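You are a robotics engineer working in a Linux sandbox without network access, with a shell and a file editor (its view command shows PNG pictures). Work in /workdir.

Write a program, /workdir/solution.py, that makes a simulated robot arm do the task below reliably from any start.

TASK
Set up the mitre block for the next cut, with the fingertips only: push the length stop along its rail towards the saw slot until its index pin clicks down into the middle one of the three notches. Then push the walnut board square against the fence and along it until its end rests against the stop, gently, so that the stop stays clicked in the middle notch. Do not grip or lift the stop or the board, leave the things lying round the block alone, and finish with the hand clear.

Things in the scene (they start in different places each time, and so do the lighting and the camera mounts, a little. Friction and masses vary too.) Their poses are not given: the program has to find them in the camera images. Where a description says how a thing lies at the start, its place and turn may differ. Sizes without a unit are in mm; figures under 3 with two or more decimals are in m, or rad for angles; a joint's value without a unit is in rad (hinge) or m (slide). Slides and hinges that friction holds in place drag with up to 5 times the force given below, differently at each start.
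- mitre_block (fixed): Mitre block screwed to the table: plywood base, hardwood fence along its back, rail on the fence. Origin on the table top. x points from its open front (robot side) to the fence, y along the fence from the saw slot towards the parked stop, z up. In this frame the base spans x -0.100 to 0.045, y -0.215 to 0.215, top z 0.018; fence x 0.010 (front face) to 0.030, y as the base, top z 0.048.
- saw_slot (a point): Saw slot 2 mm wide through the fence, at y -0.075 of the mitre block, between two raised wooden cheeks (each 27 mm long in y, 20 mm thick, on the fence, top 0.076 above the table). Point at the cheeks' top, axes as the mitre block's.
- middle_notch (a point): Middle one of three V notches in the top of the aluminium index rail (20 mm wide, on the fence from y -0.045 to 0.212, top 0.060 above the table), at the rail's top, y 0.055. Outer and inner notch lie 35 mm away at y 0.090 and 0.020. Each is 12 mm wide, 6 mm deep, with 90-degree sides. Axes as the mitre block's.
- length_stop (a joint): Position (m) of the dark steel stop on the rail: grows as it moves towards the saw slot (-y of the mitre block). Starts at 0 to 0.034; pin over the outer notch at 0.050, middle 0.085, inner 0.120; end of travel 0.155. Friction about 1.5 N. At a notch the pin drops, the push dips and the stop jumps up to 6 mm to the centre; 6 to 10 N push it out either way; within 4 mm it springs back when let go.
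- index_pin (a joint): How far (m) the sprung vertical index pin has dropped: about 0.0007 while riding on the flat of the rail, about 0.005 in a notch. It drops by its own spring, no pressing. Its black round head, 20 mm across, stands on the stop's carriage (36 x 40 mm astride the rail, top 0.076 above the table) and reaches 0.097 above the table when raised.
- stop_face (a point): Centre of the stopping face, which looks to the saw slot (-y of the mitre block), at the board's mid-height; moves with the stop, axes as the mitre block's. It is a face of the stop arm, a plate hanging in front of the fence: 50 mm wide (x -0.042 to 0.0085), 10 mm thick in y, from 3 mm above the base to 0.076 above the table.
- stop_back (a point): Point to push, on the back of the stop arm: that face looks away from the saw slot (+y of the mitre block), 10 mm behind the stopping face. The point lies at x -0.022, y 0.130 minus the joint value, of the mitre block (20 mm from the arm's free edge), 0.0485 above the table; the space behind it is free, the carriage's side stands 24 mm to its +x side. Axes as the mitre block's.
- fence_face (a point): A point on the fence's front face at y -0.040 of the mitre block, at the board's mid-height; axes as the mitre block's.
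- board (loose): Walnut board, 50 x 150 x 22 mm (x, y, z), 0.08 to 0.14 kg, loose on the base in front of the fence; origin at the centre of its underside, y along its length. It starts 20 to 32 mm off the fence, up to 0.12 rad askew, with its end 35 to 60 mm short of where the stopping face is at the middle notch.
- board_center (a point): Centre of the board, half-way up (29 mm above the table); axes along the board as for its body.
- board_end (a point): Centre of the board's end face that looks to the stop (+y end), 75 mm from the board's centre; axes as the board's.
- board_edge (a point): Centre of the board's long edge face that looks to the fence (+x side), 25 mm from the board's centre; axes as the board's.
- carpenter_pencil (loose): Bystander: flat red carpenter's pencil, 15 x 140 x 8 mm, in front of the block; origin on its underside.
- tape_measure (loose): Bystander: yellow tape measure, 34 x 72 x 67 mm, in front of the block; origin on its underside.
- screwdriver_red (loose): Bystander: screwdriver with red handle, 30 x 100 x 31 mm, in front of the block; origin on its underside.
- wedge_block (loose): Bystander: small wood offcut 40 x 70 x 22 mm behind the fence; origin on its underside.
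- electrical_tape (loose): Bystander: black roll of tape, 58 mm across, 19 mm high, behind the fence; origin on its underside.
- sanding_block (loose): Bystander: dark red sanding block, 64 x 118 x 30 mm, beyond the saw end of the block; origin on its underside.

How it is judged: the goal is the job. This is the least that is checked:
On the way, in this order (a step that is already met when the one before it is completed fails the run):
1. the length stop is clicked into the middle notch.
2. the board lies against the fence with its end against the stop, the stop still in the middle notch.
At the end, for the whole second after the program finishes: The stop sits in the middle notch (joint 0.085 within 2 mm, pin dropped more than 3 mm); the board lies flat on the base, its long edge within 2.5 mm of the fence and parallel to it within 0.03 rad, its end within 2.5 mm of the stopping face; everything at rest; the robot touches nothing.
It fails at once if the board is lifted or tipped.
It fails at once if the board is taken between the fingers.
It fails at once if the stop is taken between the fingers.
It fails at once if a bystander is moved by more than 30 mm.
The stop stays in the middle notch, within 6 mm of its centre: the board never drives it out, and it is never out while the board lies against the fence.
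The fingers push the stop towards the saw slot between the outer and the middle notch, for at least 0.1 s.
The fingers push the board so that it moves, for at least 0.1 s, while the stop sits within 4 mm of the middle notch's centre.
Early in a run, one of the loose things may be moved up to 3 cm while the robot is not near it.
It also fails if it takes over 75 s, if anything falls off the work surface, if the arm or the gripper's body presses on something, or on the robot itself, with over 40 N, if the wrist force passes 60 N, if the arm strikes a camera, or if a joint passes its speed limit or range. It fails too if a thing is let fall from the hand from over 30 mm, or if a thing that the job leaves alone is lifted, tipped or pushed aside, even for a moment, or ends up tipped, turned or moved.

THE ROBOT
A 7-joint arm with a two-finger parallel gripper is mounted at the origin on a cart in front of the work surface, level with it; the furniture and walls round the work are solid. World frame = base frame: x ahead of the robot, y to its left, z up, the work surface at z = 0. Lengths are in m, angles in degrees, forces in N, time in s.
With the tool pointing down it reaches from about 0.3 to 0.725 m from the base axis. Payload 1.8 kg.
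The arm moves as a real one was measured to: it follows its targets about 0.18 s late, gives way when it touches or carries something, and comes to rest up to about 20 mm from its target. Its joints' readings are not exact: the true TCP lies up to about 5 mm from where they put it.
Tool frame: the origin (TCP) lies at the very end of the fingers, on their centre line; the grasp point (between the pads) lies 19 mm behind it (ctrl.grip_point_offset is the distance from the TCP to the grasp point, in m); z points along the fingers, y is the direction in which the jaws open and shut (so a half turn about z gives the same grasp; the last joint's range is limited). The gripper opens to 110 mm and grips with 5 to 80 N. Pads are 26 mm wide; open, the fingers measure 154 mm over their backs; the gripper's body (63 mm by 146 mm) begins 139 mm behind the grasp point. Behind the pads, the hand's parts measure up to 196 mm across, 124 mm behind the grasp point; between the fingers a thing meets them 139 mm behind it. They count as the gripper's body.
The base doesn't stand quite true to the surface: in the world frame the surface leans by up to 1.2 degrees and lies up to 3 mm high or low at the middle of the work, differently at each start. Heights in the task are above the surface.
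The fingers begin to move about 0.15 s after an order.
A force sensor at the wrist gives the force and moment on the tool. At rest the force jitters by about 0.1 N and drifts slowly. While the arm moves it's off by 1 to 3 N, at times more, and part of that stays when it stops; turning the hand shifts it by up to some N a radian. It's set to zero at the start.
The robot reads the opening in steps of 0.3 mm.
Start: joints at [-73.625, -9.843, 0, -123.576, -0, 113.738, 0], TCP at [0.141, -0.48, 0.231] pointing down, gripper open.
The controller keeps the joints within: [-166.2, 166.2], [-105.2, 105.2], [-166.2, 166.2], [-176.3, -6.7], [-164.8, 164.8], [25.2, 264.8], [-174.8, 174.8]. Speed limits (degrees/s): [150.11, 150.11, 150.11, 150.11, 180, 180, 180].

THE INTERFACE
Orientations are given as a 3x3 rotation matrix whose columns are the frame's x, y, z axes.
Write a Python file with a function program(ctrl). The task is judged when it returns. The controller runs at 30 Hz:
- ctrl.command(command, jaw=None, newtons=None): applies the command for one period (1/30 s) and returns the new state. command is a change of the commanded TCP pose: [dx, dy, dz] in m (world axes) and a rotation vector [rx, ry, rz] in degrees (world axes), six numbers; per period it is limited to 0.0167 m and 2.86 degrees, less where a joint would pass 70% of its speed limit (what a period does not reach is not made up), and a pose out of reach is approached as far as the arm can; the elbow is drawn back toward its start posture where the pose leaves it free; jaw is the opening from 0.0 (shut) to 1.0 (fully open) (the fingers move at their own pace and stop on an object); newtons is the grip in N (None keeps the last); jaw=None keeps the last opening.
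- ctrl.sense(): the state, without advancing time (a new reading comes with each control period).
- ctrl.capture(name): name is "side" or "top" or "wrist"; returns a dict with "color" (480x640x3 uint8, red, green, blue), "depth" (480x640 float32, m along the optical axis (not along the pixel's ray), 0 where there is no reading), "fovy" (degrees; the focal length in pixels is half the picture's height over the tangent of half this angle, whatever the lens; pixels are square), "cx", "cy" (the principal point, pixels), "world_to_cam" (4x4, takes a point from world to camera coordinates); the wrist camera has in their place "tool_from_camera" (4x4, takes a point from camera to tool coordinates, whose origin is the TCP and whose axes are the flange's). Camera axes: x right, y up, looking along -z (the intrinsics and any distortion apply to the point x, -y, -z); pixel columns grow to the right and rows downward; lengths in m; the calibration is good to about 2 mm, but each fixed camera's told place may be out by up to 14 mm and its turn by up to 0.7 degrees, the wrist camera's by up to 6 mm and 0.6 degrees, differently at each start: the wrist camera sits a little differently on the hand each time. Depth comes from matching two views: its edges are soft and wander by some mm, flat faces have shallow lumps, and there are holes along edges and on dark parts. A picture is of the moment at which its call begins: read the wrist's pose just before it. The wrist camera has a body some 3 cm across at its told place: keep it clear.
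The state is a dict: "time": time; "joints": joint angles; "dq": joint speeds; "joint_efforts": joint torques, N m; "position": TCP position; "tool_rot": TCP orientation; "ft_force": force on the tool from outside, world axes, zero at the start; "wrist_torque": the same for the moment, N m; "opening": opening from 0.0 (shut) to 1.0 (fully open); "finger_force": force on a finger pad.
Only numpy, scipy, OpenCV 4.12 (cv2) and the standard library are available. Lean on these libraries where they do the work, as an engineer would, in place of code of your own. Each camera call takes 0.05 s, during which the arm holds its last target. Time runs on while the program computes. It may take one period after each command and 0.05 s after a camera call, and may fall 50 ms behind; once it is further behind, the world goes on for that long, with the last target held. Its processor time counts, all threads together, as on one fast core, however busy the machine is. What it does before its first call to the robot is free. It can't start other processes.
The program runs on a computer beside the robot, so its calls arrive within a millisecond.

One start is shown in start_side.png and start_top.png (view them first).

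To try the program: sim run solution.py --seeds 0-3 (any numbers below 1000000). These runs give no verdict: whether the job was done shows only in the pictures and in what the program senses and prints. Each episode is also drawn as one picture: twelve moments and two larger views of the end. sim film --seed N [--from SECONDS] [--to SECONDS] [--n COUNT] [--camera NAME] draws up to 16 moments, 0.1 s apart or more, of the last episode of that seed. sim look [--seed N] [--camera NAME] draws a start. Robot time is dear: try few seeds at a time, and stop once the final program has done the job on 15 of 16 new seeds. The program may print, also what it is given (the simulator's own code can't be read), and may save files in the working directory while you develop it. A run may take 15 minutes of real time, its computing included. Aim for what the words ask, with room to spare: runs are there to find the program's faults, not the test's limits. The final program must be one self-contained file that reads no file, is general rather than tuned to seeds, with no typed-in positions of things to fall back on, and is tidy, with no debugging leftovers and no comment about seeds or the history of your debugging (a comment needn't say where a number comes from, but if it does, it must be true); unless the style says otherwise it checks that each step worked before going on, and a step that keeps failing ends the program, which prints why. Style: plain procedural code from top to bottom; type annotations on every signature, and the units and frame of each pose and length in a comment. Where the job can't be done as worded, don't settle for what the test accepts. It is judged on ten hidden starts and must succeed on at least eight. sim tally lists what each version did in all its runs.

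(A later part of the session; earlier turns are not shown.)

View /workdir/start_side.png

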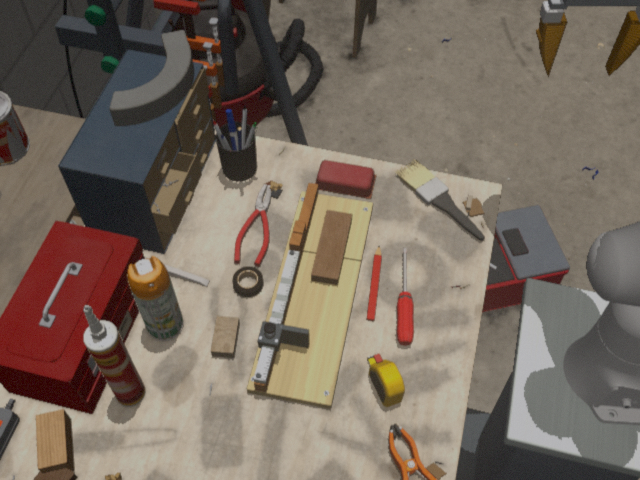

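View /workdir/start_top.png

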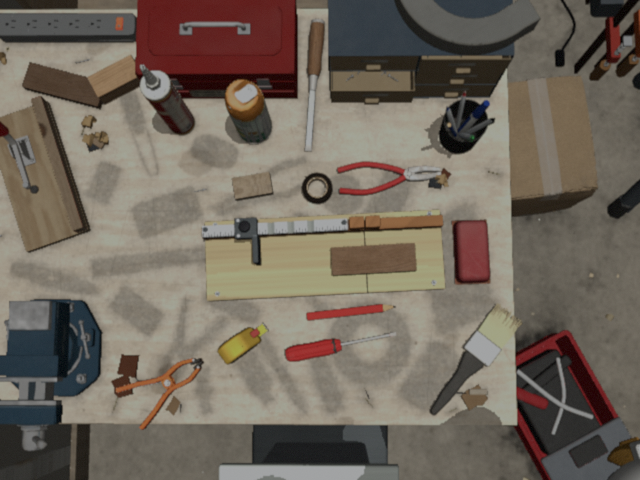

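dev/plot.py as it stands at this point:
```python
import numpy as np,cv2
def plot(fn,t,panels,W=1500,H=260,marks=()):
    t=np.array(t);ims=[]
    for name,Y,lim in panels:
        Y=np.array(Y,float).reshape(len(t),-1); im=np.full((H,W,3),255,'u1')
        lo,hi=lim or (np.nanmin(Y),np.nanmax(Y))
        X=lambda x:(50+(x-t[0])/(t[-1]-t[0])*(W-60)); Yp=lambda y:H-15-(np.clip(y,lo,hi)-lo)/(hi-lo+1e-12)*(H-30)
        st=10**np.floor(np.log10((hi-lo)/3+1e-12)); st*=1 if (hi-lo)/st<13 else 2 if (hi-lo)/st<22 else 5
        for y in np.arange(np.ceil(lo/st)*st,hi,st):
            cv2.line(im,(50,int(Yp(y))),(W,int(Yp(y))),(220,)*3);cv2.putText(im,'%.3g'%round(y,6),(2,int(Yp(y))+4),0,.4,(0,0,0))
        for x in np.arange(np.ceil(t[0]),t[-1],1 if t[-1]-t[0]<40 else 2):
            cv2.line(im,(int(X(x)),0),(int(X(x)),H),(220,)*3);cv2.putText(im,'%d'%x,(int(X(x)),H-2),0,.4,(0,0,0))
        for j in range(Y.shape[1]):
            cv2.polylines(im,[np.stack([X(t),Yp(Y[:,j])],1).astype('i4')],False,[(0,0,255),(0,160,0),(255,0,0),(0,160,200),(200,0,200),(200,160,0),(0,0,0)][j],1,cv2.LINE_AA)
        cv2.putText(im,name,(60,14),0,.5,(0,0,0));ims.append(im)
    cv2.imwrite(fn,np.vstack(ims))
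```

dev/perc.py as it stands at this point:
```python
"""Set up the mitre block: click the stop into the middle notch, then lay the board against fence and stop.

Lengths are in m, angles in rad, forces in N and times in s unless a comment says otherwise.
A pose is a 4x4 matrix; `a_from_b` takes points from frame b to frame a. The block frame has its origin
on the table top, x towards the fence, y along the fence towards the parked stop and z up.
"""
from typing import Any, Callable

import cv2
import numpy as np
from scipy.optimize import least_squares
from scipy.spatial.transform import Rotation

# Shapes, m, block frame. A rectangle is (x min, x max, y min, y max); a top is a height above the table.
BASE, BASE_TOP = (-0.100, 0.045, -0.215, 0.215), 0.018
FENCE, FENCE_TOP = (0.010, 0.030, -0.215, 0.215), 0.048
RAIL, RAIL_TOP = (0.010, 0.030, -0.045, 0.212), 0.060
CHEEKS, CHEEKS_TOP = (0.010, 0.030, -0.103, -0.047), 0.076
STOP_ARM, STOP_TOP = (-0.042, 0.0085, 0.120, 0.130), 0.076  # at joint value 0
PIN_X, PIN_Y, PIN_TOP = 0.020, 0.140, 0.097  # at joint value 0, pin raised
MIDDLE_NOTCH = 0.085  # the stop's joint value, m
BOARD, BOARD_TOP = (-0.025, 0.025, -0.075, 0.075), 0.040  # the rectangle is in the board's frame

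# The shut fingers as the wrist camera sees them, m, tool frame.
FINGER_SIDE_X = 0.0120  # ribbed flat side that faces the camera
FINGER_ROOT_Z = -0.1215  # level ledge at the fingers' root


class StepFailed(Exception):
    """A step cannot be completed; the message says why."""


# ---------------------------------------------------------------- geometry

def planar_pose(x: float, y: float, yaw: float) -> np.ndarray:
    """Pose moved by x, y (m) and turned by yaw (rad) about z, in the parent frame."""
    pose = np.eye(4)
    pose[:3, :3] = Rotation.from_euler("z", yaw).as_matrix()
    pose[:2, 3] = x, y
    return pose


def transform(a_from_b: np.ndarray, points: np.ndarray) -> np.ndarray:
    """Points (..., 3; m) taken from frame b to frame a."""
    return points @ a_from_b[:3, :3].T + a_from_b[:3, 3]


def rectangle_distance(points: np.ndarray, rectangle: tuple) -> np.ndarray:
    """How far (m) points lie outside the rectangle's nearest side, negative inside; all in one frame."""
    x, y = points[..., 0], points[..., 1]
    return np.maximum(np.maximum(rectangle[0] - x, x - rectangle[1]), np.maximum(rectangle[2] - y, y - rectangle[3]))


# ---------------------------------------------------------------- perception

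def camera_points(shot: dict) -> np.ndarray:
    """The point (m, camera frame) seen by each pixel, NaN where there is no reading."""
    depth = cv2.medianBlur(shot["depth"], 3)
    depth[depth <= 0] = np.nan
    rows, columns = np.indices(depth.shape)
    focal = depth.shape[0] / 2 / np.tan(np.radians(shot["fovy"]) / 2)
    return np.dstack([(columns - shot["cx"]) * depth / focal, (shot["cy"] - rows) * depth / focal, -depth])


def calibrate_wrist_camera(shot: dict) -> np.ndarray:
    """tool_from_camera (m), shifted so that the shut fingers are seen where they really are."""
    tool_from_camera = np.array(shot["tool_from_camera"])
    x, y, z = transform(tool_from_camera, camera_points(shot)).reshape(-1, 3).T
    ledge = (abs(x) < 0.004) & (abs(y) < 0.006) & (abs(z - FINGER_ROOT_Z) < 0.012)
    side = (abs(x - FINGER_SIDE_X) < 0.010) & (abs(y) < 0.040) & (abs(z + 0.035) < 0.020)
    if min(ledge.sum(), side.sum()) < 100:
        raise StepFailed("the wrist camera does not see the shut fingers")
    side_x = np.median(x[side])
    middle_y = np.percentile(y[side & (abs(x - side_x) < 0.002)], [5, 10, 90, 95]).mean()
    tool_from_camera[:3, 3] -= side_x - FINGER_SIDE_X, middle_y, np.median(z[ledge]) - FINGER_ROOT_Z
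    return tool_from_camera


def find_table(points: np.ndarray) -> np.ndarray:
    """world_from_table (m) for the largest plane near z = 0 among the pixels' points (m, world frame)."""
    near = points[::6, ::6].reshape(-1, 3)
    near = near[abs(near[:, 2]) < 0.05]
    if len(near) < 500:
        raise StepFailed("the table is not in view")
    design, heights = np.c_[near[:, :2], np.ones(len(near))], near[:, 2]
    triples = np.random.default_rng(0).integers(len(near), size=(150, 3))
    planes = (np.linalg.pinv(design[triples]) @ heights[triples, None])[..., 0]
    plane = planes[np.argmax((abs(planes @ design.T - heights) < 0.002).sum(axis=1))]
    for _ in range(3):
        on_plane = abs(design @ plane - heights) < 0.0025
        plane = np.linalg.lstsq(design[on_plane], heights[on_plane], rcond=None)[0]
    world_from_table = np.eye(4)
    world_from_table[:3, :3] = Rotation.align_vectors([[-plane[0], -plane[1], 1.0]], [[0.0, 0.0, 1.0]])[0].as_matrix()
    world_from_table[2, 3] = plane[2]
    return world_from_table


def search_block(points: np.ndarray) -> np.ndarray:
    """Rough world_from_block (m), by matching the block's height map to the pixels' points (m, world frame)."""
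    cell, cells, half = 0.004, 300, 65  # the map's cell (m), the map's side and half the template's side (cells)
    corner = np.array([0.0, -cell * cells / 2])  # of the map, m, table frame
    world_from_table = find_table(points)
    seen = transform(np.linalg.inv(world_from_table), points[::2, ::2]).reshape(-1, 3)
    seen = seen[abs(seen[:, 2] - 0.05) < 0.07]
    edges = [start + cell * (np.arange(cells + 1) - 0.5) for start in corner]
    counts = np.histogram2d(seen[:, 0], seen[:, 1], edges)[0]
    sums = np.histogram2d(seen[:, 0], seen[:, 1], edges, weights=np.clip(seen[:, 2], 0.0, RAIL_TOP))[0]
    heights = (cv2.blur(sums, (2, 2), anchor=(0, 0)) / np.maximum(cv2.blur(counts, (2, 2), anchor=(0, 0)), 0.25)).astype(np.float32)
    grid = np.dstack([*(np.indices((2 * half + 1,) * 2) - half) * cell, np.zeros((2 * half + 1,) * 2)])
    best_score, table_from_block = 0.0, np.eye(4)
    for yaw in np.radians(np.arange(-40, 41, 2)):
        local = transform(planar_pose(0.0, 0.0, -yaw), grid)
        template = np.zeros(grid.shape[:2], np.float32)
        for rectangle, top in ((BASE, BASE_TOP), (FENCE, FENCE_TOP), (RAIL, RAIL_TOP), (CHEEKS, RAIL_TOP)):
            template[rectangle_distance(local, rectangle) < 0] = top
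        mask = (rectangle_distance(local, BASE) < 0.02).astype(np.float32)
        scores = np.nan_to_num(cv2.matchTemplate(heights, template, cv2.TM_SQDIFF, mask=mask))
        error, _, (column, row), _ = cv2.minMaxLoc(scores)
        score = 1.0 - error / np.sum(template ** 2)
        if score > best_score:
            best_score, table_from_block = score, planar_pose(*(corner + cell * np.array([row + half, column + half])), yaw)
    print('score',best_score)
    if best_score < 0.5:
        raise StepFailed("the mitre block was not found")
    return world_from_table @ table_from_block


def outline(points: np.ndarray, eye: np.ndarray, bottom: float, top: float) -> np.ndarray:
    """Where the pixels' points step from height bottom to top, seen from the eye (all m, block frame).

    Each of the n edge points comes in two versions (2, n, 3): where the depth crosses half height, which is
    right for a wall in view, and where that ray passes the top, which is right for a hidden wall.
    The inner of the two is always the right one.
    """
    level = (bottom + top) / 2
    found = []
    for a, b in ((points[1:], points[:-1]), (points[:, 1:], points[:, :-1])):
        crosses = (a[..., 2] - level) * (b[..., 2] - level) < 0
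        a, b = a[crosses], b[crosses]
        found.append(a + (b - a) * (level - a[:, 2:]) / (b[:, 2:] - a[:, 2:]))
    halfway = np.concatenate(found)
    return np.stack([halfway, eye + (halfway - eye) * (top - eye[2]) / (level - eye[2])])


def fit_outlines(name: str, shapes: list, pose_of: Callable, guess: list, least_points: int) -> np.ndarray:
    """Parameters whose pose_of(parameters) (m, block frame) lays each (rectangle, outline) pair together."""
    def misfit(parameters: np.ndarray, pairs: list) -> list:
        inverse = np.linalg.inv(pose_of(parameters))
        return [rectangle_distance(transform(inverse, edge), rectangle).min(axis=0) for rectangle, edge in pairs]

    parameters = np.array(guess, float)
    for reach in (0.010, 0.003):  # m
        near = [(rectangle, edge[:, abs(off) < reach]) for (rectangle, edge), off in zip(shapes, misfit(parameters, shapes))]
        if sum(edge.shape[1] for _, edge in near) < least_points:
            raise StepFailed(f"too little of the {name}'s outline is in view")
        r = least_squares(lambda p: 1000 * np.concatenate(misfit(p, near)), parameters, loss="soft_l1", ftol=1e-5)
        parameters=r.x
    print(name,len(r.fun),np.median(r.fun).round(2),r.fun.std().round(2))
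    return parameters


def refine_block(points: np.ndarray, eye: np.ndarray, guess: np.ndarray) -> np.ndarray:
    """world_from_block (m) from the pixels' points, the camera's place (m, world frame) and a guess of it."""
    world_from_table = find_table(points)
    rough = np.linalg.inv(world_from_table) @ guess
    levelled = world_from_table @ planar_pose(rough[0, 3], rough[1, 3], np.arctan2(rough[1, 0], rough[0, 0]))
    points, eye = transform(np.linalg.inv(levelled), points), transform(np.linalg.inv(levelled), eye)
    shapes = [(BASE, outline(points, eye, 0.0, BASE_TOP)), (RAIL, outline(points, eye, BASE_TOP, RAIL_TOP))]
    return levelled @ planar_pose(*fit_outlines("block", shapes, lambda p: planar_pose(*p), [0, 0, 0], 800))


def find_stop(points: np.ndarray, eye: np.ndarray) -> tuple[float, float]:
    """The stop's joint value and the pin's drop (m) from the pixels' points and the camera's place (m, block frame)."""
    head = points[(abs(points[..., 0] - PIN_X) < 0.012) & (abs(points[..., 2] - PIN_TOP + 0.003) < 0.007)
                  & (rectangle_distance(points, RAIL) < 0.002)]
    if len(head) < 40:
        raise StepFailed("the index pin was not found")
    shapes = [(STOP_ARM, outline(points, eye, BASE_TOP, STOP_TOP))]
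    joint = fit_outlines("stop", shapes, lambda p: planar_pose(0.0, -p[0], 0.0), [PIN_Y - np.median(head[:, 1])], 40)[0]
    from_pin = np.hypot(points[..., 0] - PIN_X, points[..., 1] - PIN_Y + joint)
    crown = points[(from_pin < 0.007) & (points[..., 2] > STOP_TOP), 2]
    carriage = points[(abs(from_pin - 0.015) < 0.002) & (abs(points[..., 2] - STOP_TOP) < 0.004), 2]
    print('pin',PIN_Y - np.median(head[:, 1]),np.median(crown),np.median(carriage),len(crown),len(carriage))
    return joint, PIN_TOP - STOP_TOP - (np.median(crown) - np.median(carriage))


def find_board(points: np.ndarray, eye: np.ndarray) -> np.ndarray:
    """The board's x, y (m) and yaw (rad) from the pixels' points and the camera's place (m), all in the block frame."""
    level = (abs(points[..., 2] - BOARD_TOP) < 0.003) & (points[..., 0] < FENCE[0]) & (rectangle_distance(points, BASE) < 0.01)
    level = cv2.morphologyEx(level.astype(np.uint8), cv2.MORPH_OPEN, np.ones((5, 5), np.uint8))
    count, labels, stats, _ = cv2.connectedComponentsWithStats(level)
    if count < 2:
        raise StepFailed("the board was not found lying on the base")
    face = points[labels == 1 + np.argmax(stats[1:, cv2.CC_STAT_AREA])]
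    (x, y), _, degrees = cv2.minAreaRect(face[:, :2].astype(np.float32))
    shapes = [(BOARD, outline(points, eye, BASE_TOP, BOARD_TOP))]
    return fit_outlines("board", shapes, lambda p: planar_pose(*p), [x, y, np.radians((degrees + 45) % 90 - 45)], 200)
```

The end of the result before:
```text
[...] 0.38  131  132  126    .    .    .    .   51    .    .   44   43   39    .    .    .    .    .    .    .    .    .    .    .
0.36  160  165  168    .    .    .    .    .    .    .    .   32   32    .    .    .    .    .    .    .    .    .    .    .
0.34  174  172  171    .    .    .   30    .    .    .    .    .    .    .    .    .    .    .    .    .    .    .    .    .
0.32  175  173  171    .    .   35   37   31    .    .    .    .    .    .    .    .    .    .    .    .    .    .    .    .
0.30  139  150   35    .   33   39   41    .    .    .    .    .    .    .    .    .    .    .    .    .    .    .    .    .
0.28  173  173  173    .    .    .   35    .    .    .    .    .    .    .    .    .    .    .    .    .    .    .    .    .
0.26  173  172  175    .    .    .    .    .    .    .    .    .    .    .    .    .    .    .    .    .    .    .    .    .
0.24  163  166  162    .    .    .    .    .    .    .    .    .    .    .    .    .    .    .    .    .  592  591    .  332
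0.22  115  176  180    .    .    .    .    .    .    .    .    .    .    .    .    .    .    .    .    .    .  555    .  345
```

```bash
cd /workdir; python3 - <<'E'
s=open('dev/perc.py').read()
s=s.replace("    print('score',best_score)\n","")
s=s.replace('''        r = least_squares(lambda p: 1000 * np.concatenate(misfit(p, near)), parameters, loss="soft_l1", ftol=1e-5)
        parameters=r.x
    print(name,len(r.fun),np.median(r.fun).round(2),r.fun.std().round(2))
''','''        parameters = least_squares(lambda p: 1000 * np.concatenate(misfit(p, near)), parameters, loss="soft_l1", ftol=1e-5).x
''')
s=s.replace("    print('pin',PIN_Y - np.median(head[:, 1]),np.median(crown),np.median(carriage),len(crown),len(carriage))\n","")
s=s.replace('''

class StepFailed''','''TIP_LEAD = 0.002  # how far the pushing fingertip leads the TCP when the hand leans

# Motion.
PERIOD = 1 / 30  # s
LAG_PERIODS = 5  # how late the arm follows its target
POSITION_GAIN, TURN_GAIN = 3.5, 2.0  # 1/s; take out the error that joint friction leaves
LEAN = np.radians(32)  # stands the back of the leading finger upright, so that only its tip touches
HOVER_Z = 0.115  # m, block frame: above everything on the block
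SURVEY = (-0.110, 0.020, 0.150)  # m, block frame: the TCP from which the wrist camera sees the whole block
STANDOFF = 0.012  # m between fingertip and thing before and after a push


class StepFailed''')
s+='''

# ---------------------------------------------------------------- motion

def tool_pose(state: dict) -> np.ndarray:
    """world_from_tool (m) as the joints report it."""
    pose = np.eye(4)
    pose[:3, :3], pose[:3, 3] = state["tool_rot"], state["position"]
    return pose


def hand_pose(position: tuple, yaw: float = 0.0, lean: float = 0.0) -> np.ndarray:
    """block_from_tool with the TCP at position (m, block frame), fingers down, leant about tool x and turned by yaw (rad)."""
    pose = np.eye(4)
    pose[:3, :3], pose[:3, 3] = Rotation.from_euler("xz", [np.pi + lean, yaw]).as_matrix(), position
    return pose


def pose_difference(goal: np.ndarray, start: np.ndarray) -> np.ndarray:
    """The shift (m) and rotation vector (rad) from one world pose to another, world axes."""
    return np.r_[goal[:3, 3] - start[:3, 3], Rotation.from_matrix(goal[:3, :3] @ start[:3, :3].T).as_rotvec()]


def servo(ctrl: Any, step: np.ndarray, error: np.ndarray) -> dict:
    """One period with the fingers shut: take the step and part of the error (both m and rad, world axes)."""
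    change = step + PERIOD * error * np.repeat([POSITION_GAIN, TURN_GAIN], 3)
    return ctrl.command([*change[:3], *np.degrees(change[3:])], jaw=0.0, newtons=10.0)


def move(ctrl: Any, goal: np.ndarray, speed: float = 0.2, tolerance: float = 0.004) -> None:
    """Move straight to goal (world_from_tool, m) at a mean speed (m/s), and settle within tolerance (m)."""
    state = ctrl.sense()
    start = tool_pose(state)
    whole = pose_difference(goal, start)
    periods = int(max(np.linalg.norm(whole[:3]) / speed, np.linalg.norm(whole[3:]) / 0.85, 0.5) / PERIOD)
    for period in range(periods + LAG_PERIODS + 45):
        due, before, after = (1 - np.cos(np.pi * np.clip((period + np.array([-LAG_PERIODS, 0, 1])) / periods, 0, 1))) / 2
        error = pose_difference(goal, tool_pose(state)) - (1 - due) * whole
        if due == 1 and np.linalg.norm(error[:3]) < tolerance and np.linalg.norm(error[3:]) < 0.02:
            return
        state = servo(ctrl, (after - before) * whole, error)
    if np.linalg.norm(error[:3]) > tolerance + 0.004:
        raise StepFailed(f"the hand stays {1000 * np.linalg.norm(error[:3]):.0f} mm from where it was sent")


def rest(ctrl: Any, duration: float) -> np.ndarray:
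    """Hold the target for duration (s); returns the mean wrist force (N, world axes)."""
    return np.mean([ctrl.command([0.0] * 6)["ft_force"] for _ in range(round(duration / PERIOD))], axis=0)


def push(ctrl: Any, world_from_block: np.ndarray, start: np.ndarray, travel: np.ndarray, slow_from: float, force_limit: float) -> None:
    """Come down to start (block_from_tool), push through travel (m, block axes), back off and rise.

    The push slows down towards slow_from (m along the way) and ends early at force_limit (N).
    """
    above = start.copy()
    above[2, 3] = HOVER_Z
    move(ctrl, world_from_block @ above)
    line = world_from_block @ start
    move(ctrl, line, speed=0.08, tolerance=0.002)
    length = np.linalg.norm(travel)
    direction = world_from_block[:3, :3] @ travel / length
    zero = rest(ctrl, 0.3)
    state, force = ctrl.sense(), 0.0
    deadline = state["time"] + 14.0
    while state["time"] < deadline:
        error = pose_difference(line, tool_pose(state))
        gone = -error[:3] @ direction
        force += 0.4 * ((zero - state["ft_force"]) @ direction - force)
        LOG.append((state["time"],gone,force,*(world_from_block[:3,:3].T@(error[:3]+gone*direction)),*error[3:],*(world_from_block[:3,:3].T@(state["ft_force"]-zero))))
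        if gone >= length or force > force_limit:
            break
        error[:3] += gone * direction
        speed = np.clip(1.5 * (slow_from - gone), 0.006, 0.022)  # m/s
        state = servo(ctrl, np.r_[direction * speed * PERIOD, 0.0, 0.0, 0.0], error)
    print('push end',state["time"],gone,length,slow_from,force)
    line[:3, 3] += direction * (gone - STANDOFF)
    move(ctrl, line, speed=0.03)
    above = np.linalg.inv(world_from_block) @ line
    above[2, 3] = HOVER_Z
    move(ctrl, world_from_block @ above, speed=0.12, tolerance=0.01)


# ---------------------------------------------------------------- the job

def survey(ctrl: Any, world_from_block: np.ndarray) -> tuple[np.ndarray, float, float, np.ndarray]:
    """Look from above. Returns world_from_block, the stop's joint value, the pin's drop and the board's x, y, yaw (m, rad, block frame)."""
    move(ctrl, world_from_block @ hand_pose(SURVEY), tolerance=0.008)
    rest(ctrl, 0.3)
    world_from_tool, shot = tool_pose(ctrl.sense()), ctrl.capture("wrist")
    world_from_camera = world_from_tool @ calibrate_wrist_camera(shot)
    points = transform(world_from_camera, camera_points(shot))
    world_from_block = refine_block(points, world_from_camera[:3, 3], search_block(points))
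    block_from_world = np.linalg.inv(world_from_block)
    points, eye = transform(block_from_world, points), transform(block_from_world, world_from_camera[:3, 3])
    joint, drop = find_stop(points, eye)
    board = find_board(points, eye)
    print(f"{ctrl.sense()['time']:.1f} s: stop {joint*1000:.1f} pin {drop*1000:.1f} board {board}", world_from_block[:3,3], (calibrate_wrist_camera(shot)-shot['tool_from_camera'])[:3,3])
    return world_from_block, joint, drop, board


def program(ctrl: Any) -> None:
    shot = ctrl.capture("top")
    B = search_block(transform(np.linalg.inv(shot["world_to_cam"]), camera_points(shot)))
    move(ctrl, B @ hand_pose((-0.14,-0.1,0.22)), speed=0.3, tolerance=0.02)
    B, joint, drop, board = survey(ctrl, B)
    L = STANDOFF + MIDDLE_NOTCH - 0.0015 - joint
    push(ctrl, B, hand_pose((-0.025, STOP_ARM[3] - joint + TIP_LEAD + STANDOFF, 0.0485), 0, -LEAN), np.array([0, -L, 0]), L, 25)
    B, joint, drop, board = survey(ctrl, B)
    x0 = board[0] - 0.025 - TIP_LEAD - STANDOFF
    L = FENCE[0] - 0.05 - TIP_LEAD - x0
    push(ctrl, B, hand_pose((x0, board[1], 0.028), -np.pi/2, LEAN), np.array([L + 0.005, 0, 0]), L, 3.5)
    B, joint, drop, board = survey(ctrl, B)
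    y0 = board[1] - 0.075 - TIP_LEAD - STANDOFF
    L = 0.035 - 0.15 - TIP_LEAD - y0
    push(ctrl, B, hand_pose((-0.019, y0, 0.028), -0.05, LEAN), np.array([0.002, L + 0.004, 0]), L, 3.0)
    B, joint, drop, board = survey(ctrl, B)
    push(ctrl, B, hand_pose((-0.07, 0.1, 0.032)), np.array([0,0,-0.02]), 0.010, 4.0)
'''
open('dev/s1.py','w').write(s)
E
cat > dev/wrap.txt <<'E'

import pickle as _pk, time as _tm
LOG=[]
_program=program
class _P:
    def __init__(s,c): s.c=c; s.log=[]; s.shots=[]
    def sense(s): return s.c.sense()
    def command(s,c,**k):
        r=s.c.command(c,**k); s.log.append((list(c),r)); return r
    def capture(s,n):
        st=s.c.sense(); r=s.c.capture(n); s.shots.append((n,st,r)); return r
def program(ctrl):
    p=_P(ctrl)
    try: _program(p)
    finally:
        fn='/workdir/data/r_%d.pkl'%int(_tm.time()*1000%1e9); print(fn)
        _pk.dump(dict(log=p.log,shots=p.shots,LOG=LOG),open(fn,'wb'))
E
cat dev/s1.py dev/wrap.txt > dev/run.py; sim run dev/run.py --seeds 1
```

```text
seed 1: stopped at 6.17 s: the program stopped with an error, or used up its computing time (6.17 s, 0.43 s of it while the program computed)
  peaks (forces smoothed over 0.04 s; joint_speed as a share of its limit): {'wrist_N': 4.0, 'joint_speed': 0.73}
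  printed:
    Traceback (most recent call last):
      File "/workdir/dev/run.py", line 335, in program
        try: _program(p)
             ~~~~~~~~^^^
      File "/workdir/dev/run.py", line 311, in program
        push(ctrl, B, hand_pose((-0.025, STOP_ARM[3] - joint + TIP_LEAD + STANDOFF, 0.0485), 0, -LEAN), np.array([0, -L, 0]), L, 25)
        ~~~~^^^^^^^^^^^^^^^^^^^^^^^^^^^^^^^^^^^^^^^^^^^^^^^^^^^^^^^^^^^^^^^^^^^^^^^^^^^^^^^^^^^^^^^^^^^^^^^^^^^^^^^^^^^^^^^^^^^^^^^^
      File "/workdir/dev/run.py", line 261, in push
        move(ctrl, world_from_block @ above)
        ~~~~^^^^^^^^^^^^^^^^^^^^^^^^^^^^^^^^
      File "/workdir/dev/run.py", line 246, in move
        raise StepFailed(f"the hand stays {1000 * np.linalg.norm(error[:3]):.0f} mm from where it was sent")
    program.StepFailed: the hand stays 9 mm from where it was sent
    3.8 s: stop 10.9 pin 0.2 board [-0.04191111 -0.07942202  0.01243632] [ 0.53739462 -0.00848567 -0.00204208] [0.00258307 0.00498352 0.00308612]
    /workdir/data/r_214811743.pkl
seed 1 drawn, picture: /workdir/pics/film_2_1.png
1 run
```

```bash
cd /workdir; cat > dev/pl.py <<'E'
import pickle,sys,glob,os,numpy as np
from plot import plot
from scipy.spatial.transform import Rotation as Ro
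fn=sys.argv[1] if len(sys.argv)>1 and sys.argv[1]!='-' else max(glob.glob('data/r_*'),key=os.path.getmtime)
o=pickle.load(open(fn,'rb'));L=o['log']
C=np.array([c for c,s in L]);P=np.array([s['position'] for c,s in L]);T=P[0]+np.cumsum(C[:,:3],0)
t=np.array([s['time'] for c,s in L]);m=(t>float(sys.argv[2]))&(t<float(sys.argv[3])) if len(sys.argv)>2 else t>0
g=lambda k:np.array([s[k] for c,s in L])[m]
plot('pics/c.png',t[m],[('cmd mm',C[m,:3]*1e3,None),('cmd deg',C[m,3:],None),('vel mm/tick',np.gradient(P,axis=0)[m]*1e3,None),('pos',(P[m]-P[m][-1])*1e3,None),('F',g('ft_force'),None),('q',g('joints'),None)],H=220)
if o['LOG']:
    A=np.array(o['LOG']);t=np.arange(len(A))/30
    plot('pics/d.png',t,[('gone',A[:,1]*1e3,None),('force',A[:,2],None),('lat err',A[:,3:6]*1e3,None),('rot err',np.degrees(A[:,6:9]),None),('F block',A[:,9:12],None)])
E
python3 dev/pl.py
```

View /workdir/pics/c.png

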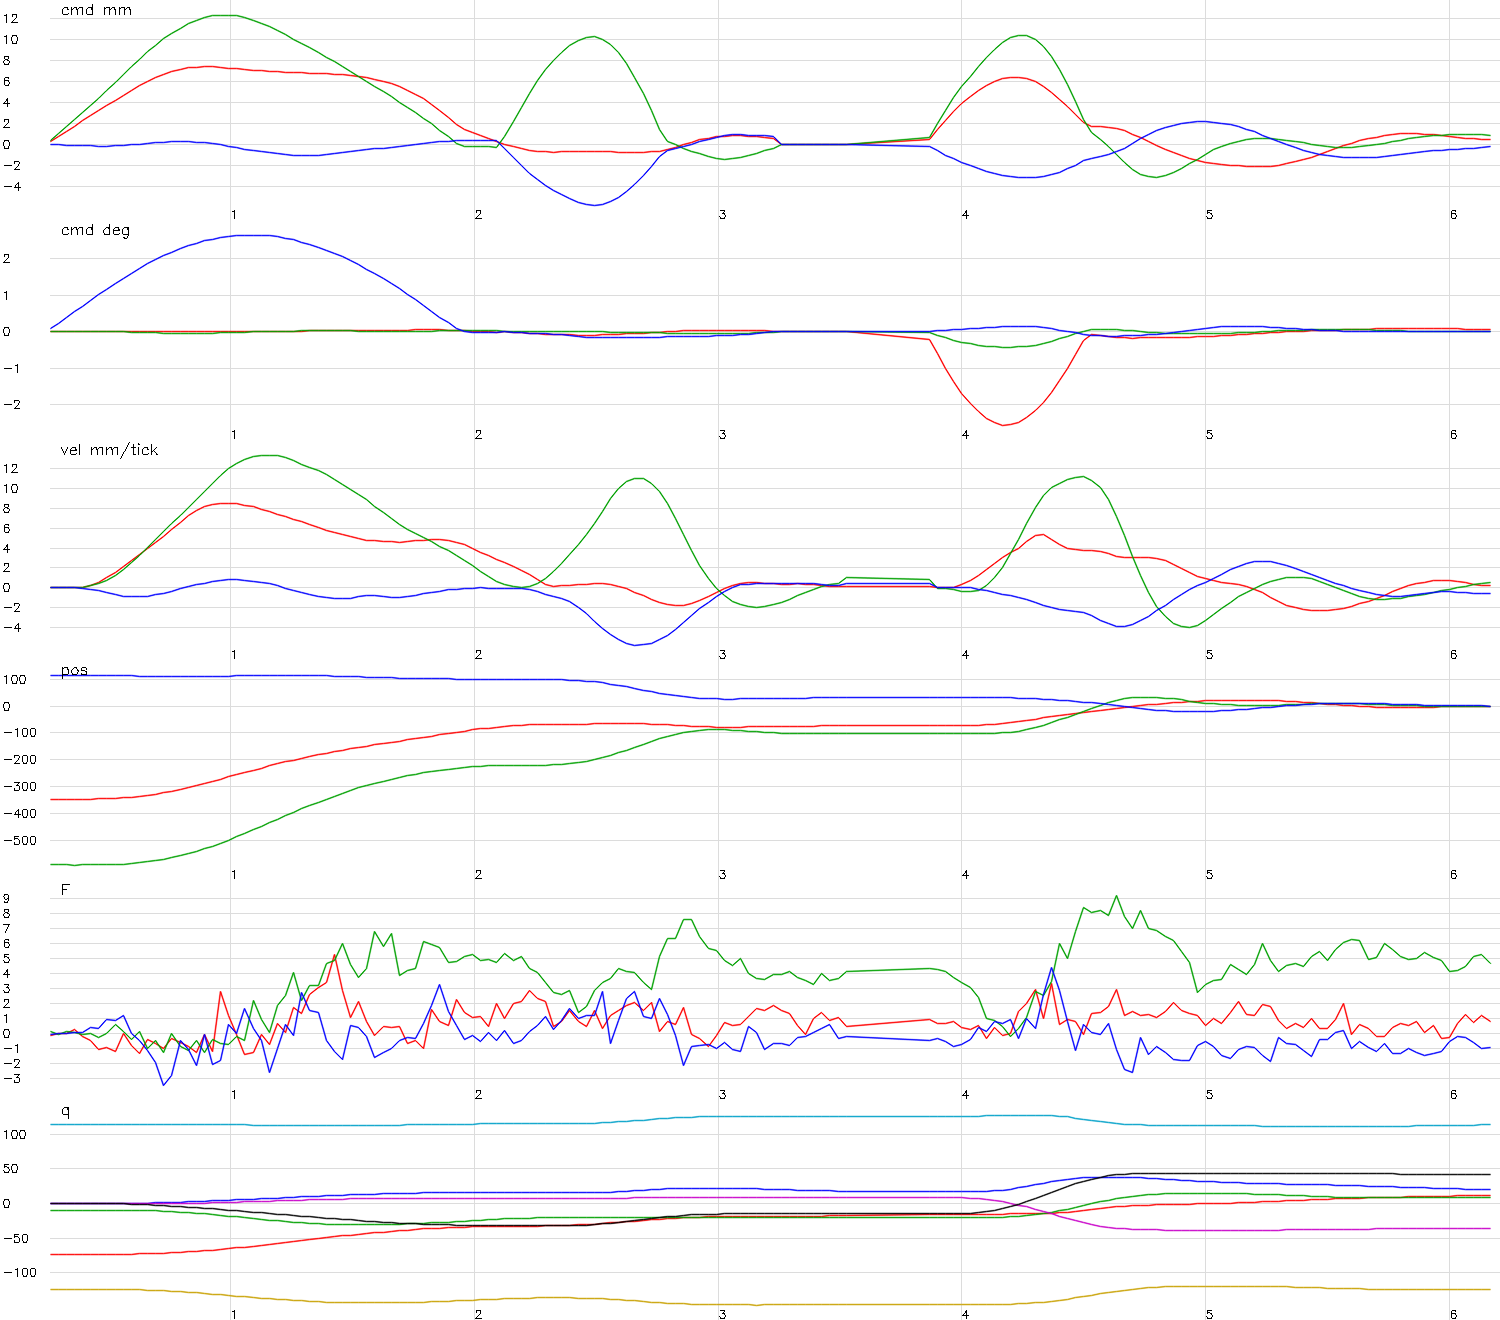

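```bash
cd /workdir; cat > dev/id.py <<'E'
import pickle,glob,numpy as np
from scipy.optimize import least_squares
o=pickle.load(open(glob.glob('data/p1_*')[0],'rb'));L=o['log']
def sim(u,w,z,d,fr,y0):
    y=y0;v=0;out=[];n=np.arange(len(u))
    ud=np.interp(np.arange(len(u)*8)/8-d*30,n,u)
    for k in range(len(u)*8):
        a=w*w*(ud[k]-y)-2*z*w*v; v+=a/240; v=np.sign(v)*max(abs(v)-w*w*fr/240,0); y+=v/240
        if k%8==7: out.append(y)
    return np.array(out)
U=np.array([p for p,s in L]);Y=np.array([s['position'] for p,s in L])
r=pickle.load(open(sorted(glob.glob('data/r_*'))[0],'rb'))['log']
Y2=np.array([s['position'] for c,s in r]);U2=Y2[0]+np.cumsum([c[:3] for c,s in r],0)
for nm,U_,Y_,sl in(('p',U,Y,slice(0,190)),('r',U2,Y2,slice(0,100))):
  for a in range(3):
    u,y=U_[sl,a],Y_[sl,a]
    f=least_squares(lambda p:(sim(u+p[4],*p[:4],y[0])-y)*1e3,[10,.7,.05,.002,0],x_scale=[1,.1,.01,.001,.001],diff_step=1e-2)
    print(nm,a,f.x.round(4),f.fun.std())
E
python3 dev/id.py
```

```text
p 0 [ 2.154e+01  9.690e-01  7.590e-02  1.400e-03 -2.100e-03] 3.555686571526256
p 1 [ 4.0572  0.508  -0.0972  0.0067 -0.0041] 1.5540791517208405
p 2 [ 9.1211e+00  5.6280e-01  1.0770e-01  1.5000e-03 -4.0000e-03] 1.4101487656344867
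r 0 [ 8.896e+00  7.871e-01 -2.300e-02  3.600e-03 -3.700e-03] 4.933090454421135
r 1 [1.27638e+01 4.47000e-01 1.63900e-01 3.00000e-04 1.50000e-03] 3.380302290909355
r 2 [ 9.9155e+00  6.7990e-01  9.6000e-02  1.4000e-03 -3.1000e-03] 1.447085619734943
```

```bash
cd /workdir; python3 - <<'E'
s=open('dev/s1.py').read()
s=s.replace('''POSITION_GAIN, TURN_GAIN = 3.5, 2.0  # 1/s; take out the error that joint friction leaves
''','''GAIN = 1.3  # 1/s, on the pose error
FINE_GAIN, FINE_ERROR = 2.7, 0.0015  # 1/s more on position errors up to this size (m), to overcome joint friction
''')
s=s.replace('''    change = step + PERIOD * error * np.repeat([POSITION_GAIN, TURN_GAIN], 3)
''','''    change = step + PERIOD * GAIN * error
    change[:3] += PERIOD * FINE_GAIN * np.clip(error[:3], -FINE_ERROR, FINE_ERROR)
''')
s=s.replace("speed: float = 0.2,","speed: float = 0.14,")
s=s.replace("np.linalg.norm(whole[3:]) / 0.85, 0.5)","np.linalg.norm(whole[3:5]) / 0.35, abs(whole[5]) / 0.8, 0.7)")
s=s.replace("move(ctrl, world_from_block @ above)\n","move(ctrl, world_from_block @ above, tolerance=0.005)\n")
s=s.replace("speed=0.08, tol","speed=0.06, tol").replace("speed=0.12, tol","speed=0.1, tol")
s=s.replace("LAG_PERIODS + 45","LAG_PERIODS + 75")
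open('dev/s1.py','w').write(s)
E
cat dev/s1.py dev/wrap.txt > dev/run.py; sim run dev/run.py --seeds 1; python3 dev/pl.py
```

View /workdir/pics/d.png

View /workdir/pics/c.png

View /workdir/pics/film_3_1.png

```text
seed 1: ran (68.68 s, 1.37 s of it while the program computed)
  peaks (forces smoothed over 0.04 s; joint_speed as a share of its limit): {'wrist_N': 12.74, 'joint_speed': 0.7}
  printed:
    4.1 s: stop 11.0 pin 0.2 board [-0.0421543  -0.07932173  0.01151052] [ 0.53746224 -0.00848582 -0.0020267 ] [0.0025785  0.00523808 0.00309067]
    push end 19.2083 0.08447499922992675 0.08445101892965302 0.08445101892965302 10.503730577471527
    26.1 s: stop 85.2 pin 4.6 board [-0.04197156 -0.07905492  0.00981637] [ 0.53782444 -0.00751996 -0.00197732] [0.00259135 0.00459473 0.00305547]
    push end 35.35 0.03802104522820218 0.04397155565983024 0.038971555659830244 3.5572113671653427
    40.1 s: stop 84.7 pin 4.6 board [-0.0149216  -0.0835808   0.00749531] [ 0.53801738 -0.0078151  -0.00202119] [0.00266387 0.00478671 0.00313597]
    push end 50.5917 0.05545082884997496 0.05961436173498385 0.055580803326822525 3.0889632388681307
    56.1 s: stop 85.3 pin 4.6 board [-0.0160551  -0.03997164 -0.0070444 ] [ 0.53747146 -0.00839628 -0.0020778 ] [0.00259452 0.00489916 0.0031655 ]
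    push end 64.7917 0.011884789839369306 0.02 0.01 4.049240838502884
    /workdir/data/r_214923463.pkl
seed 1 drawn, picture: /workdir/pics/film_3_1.png
1 run
```

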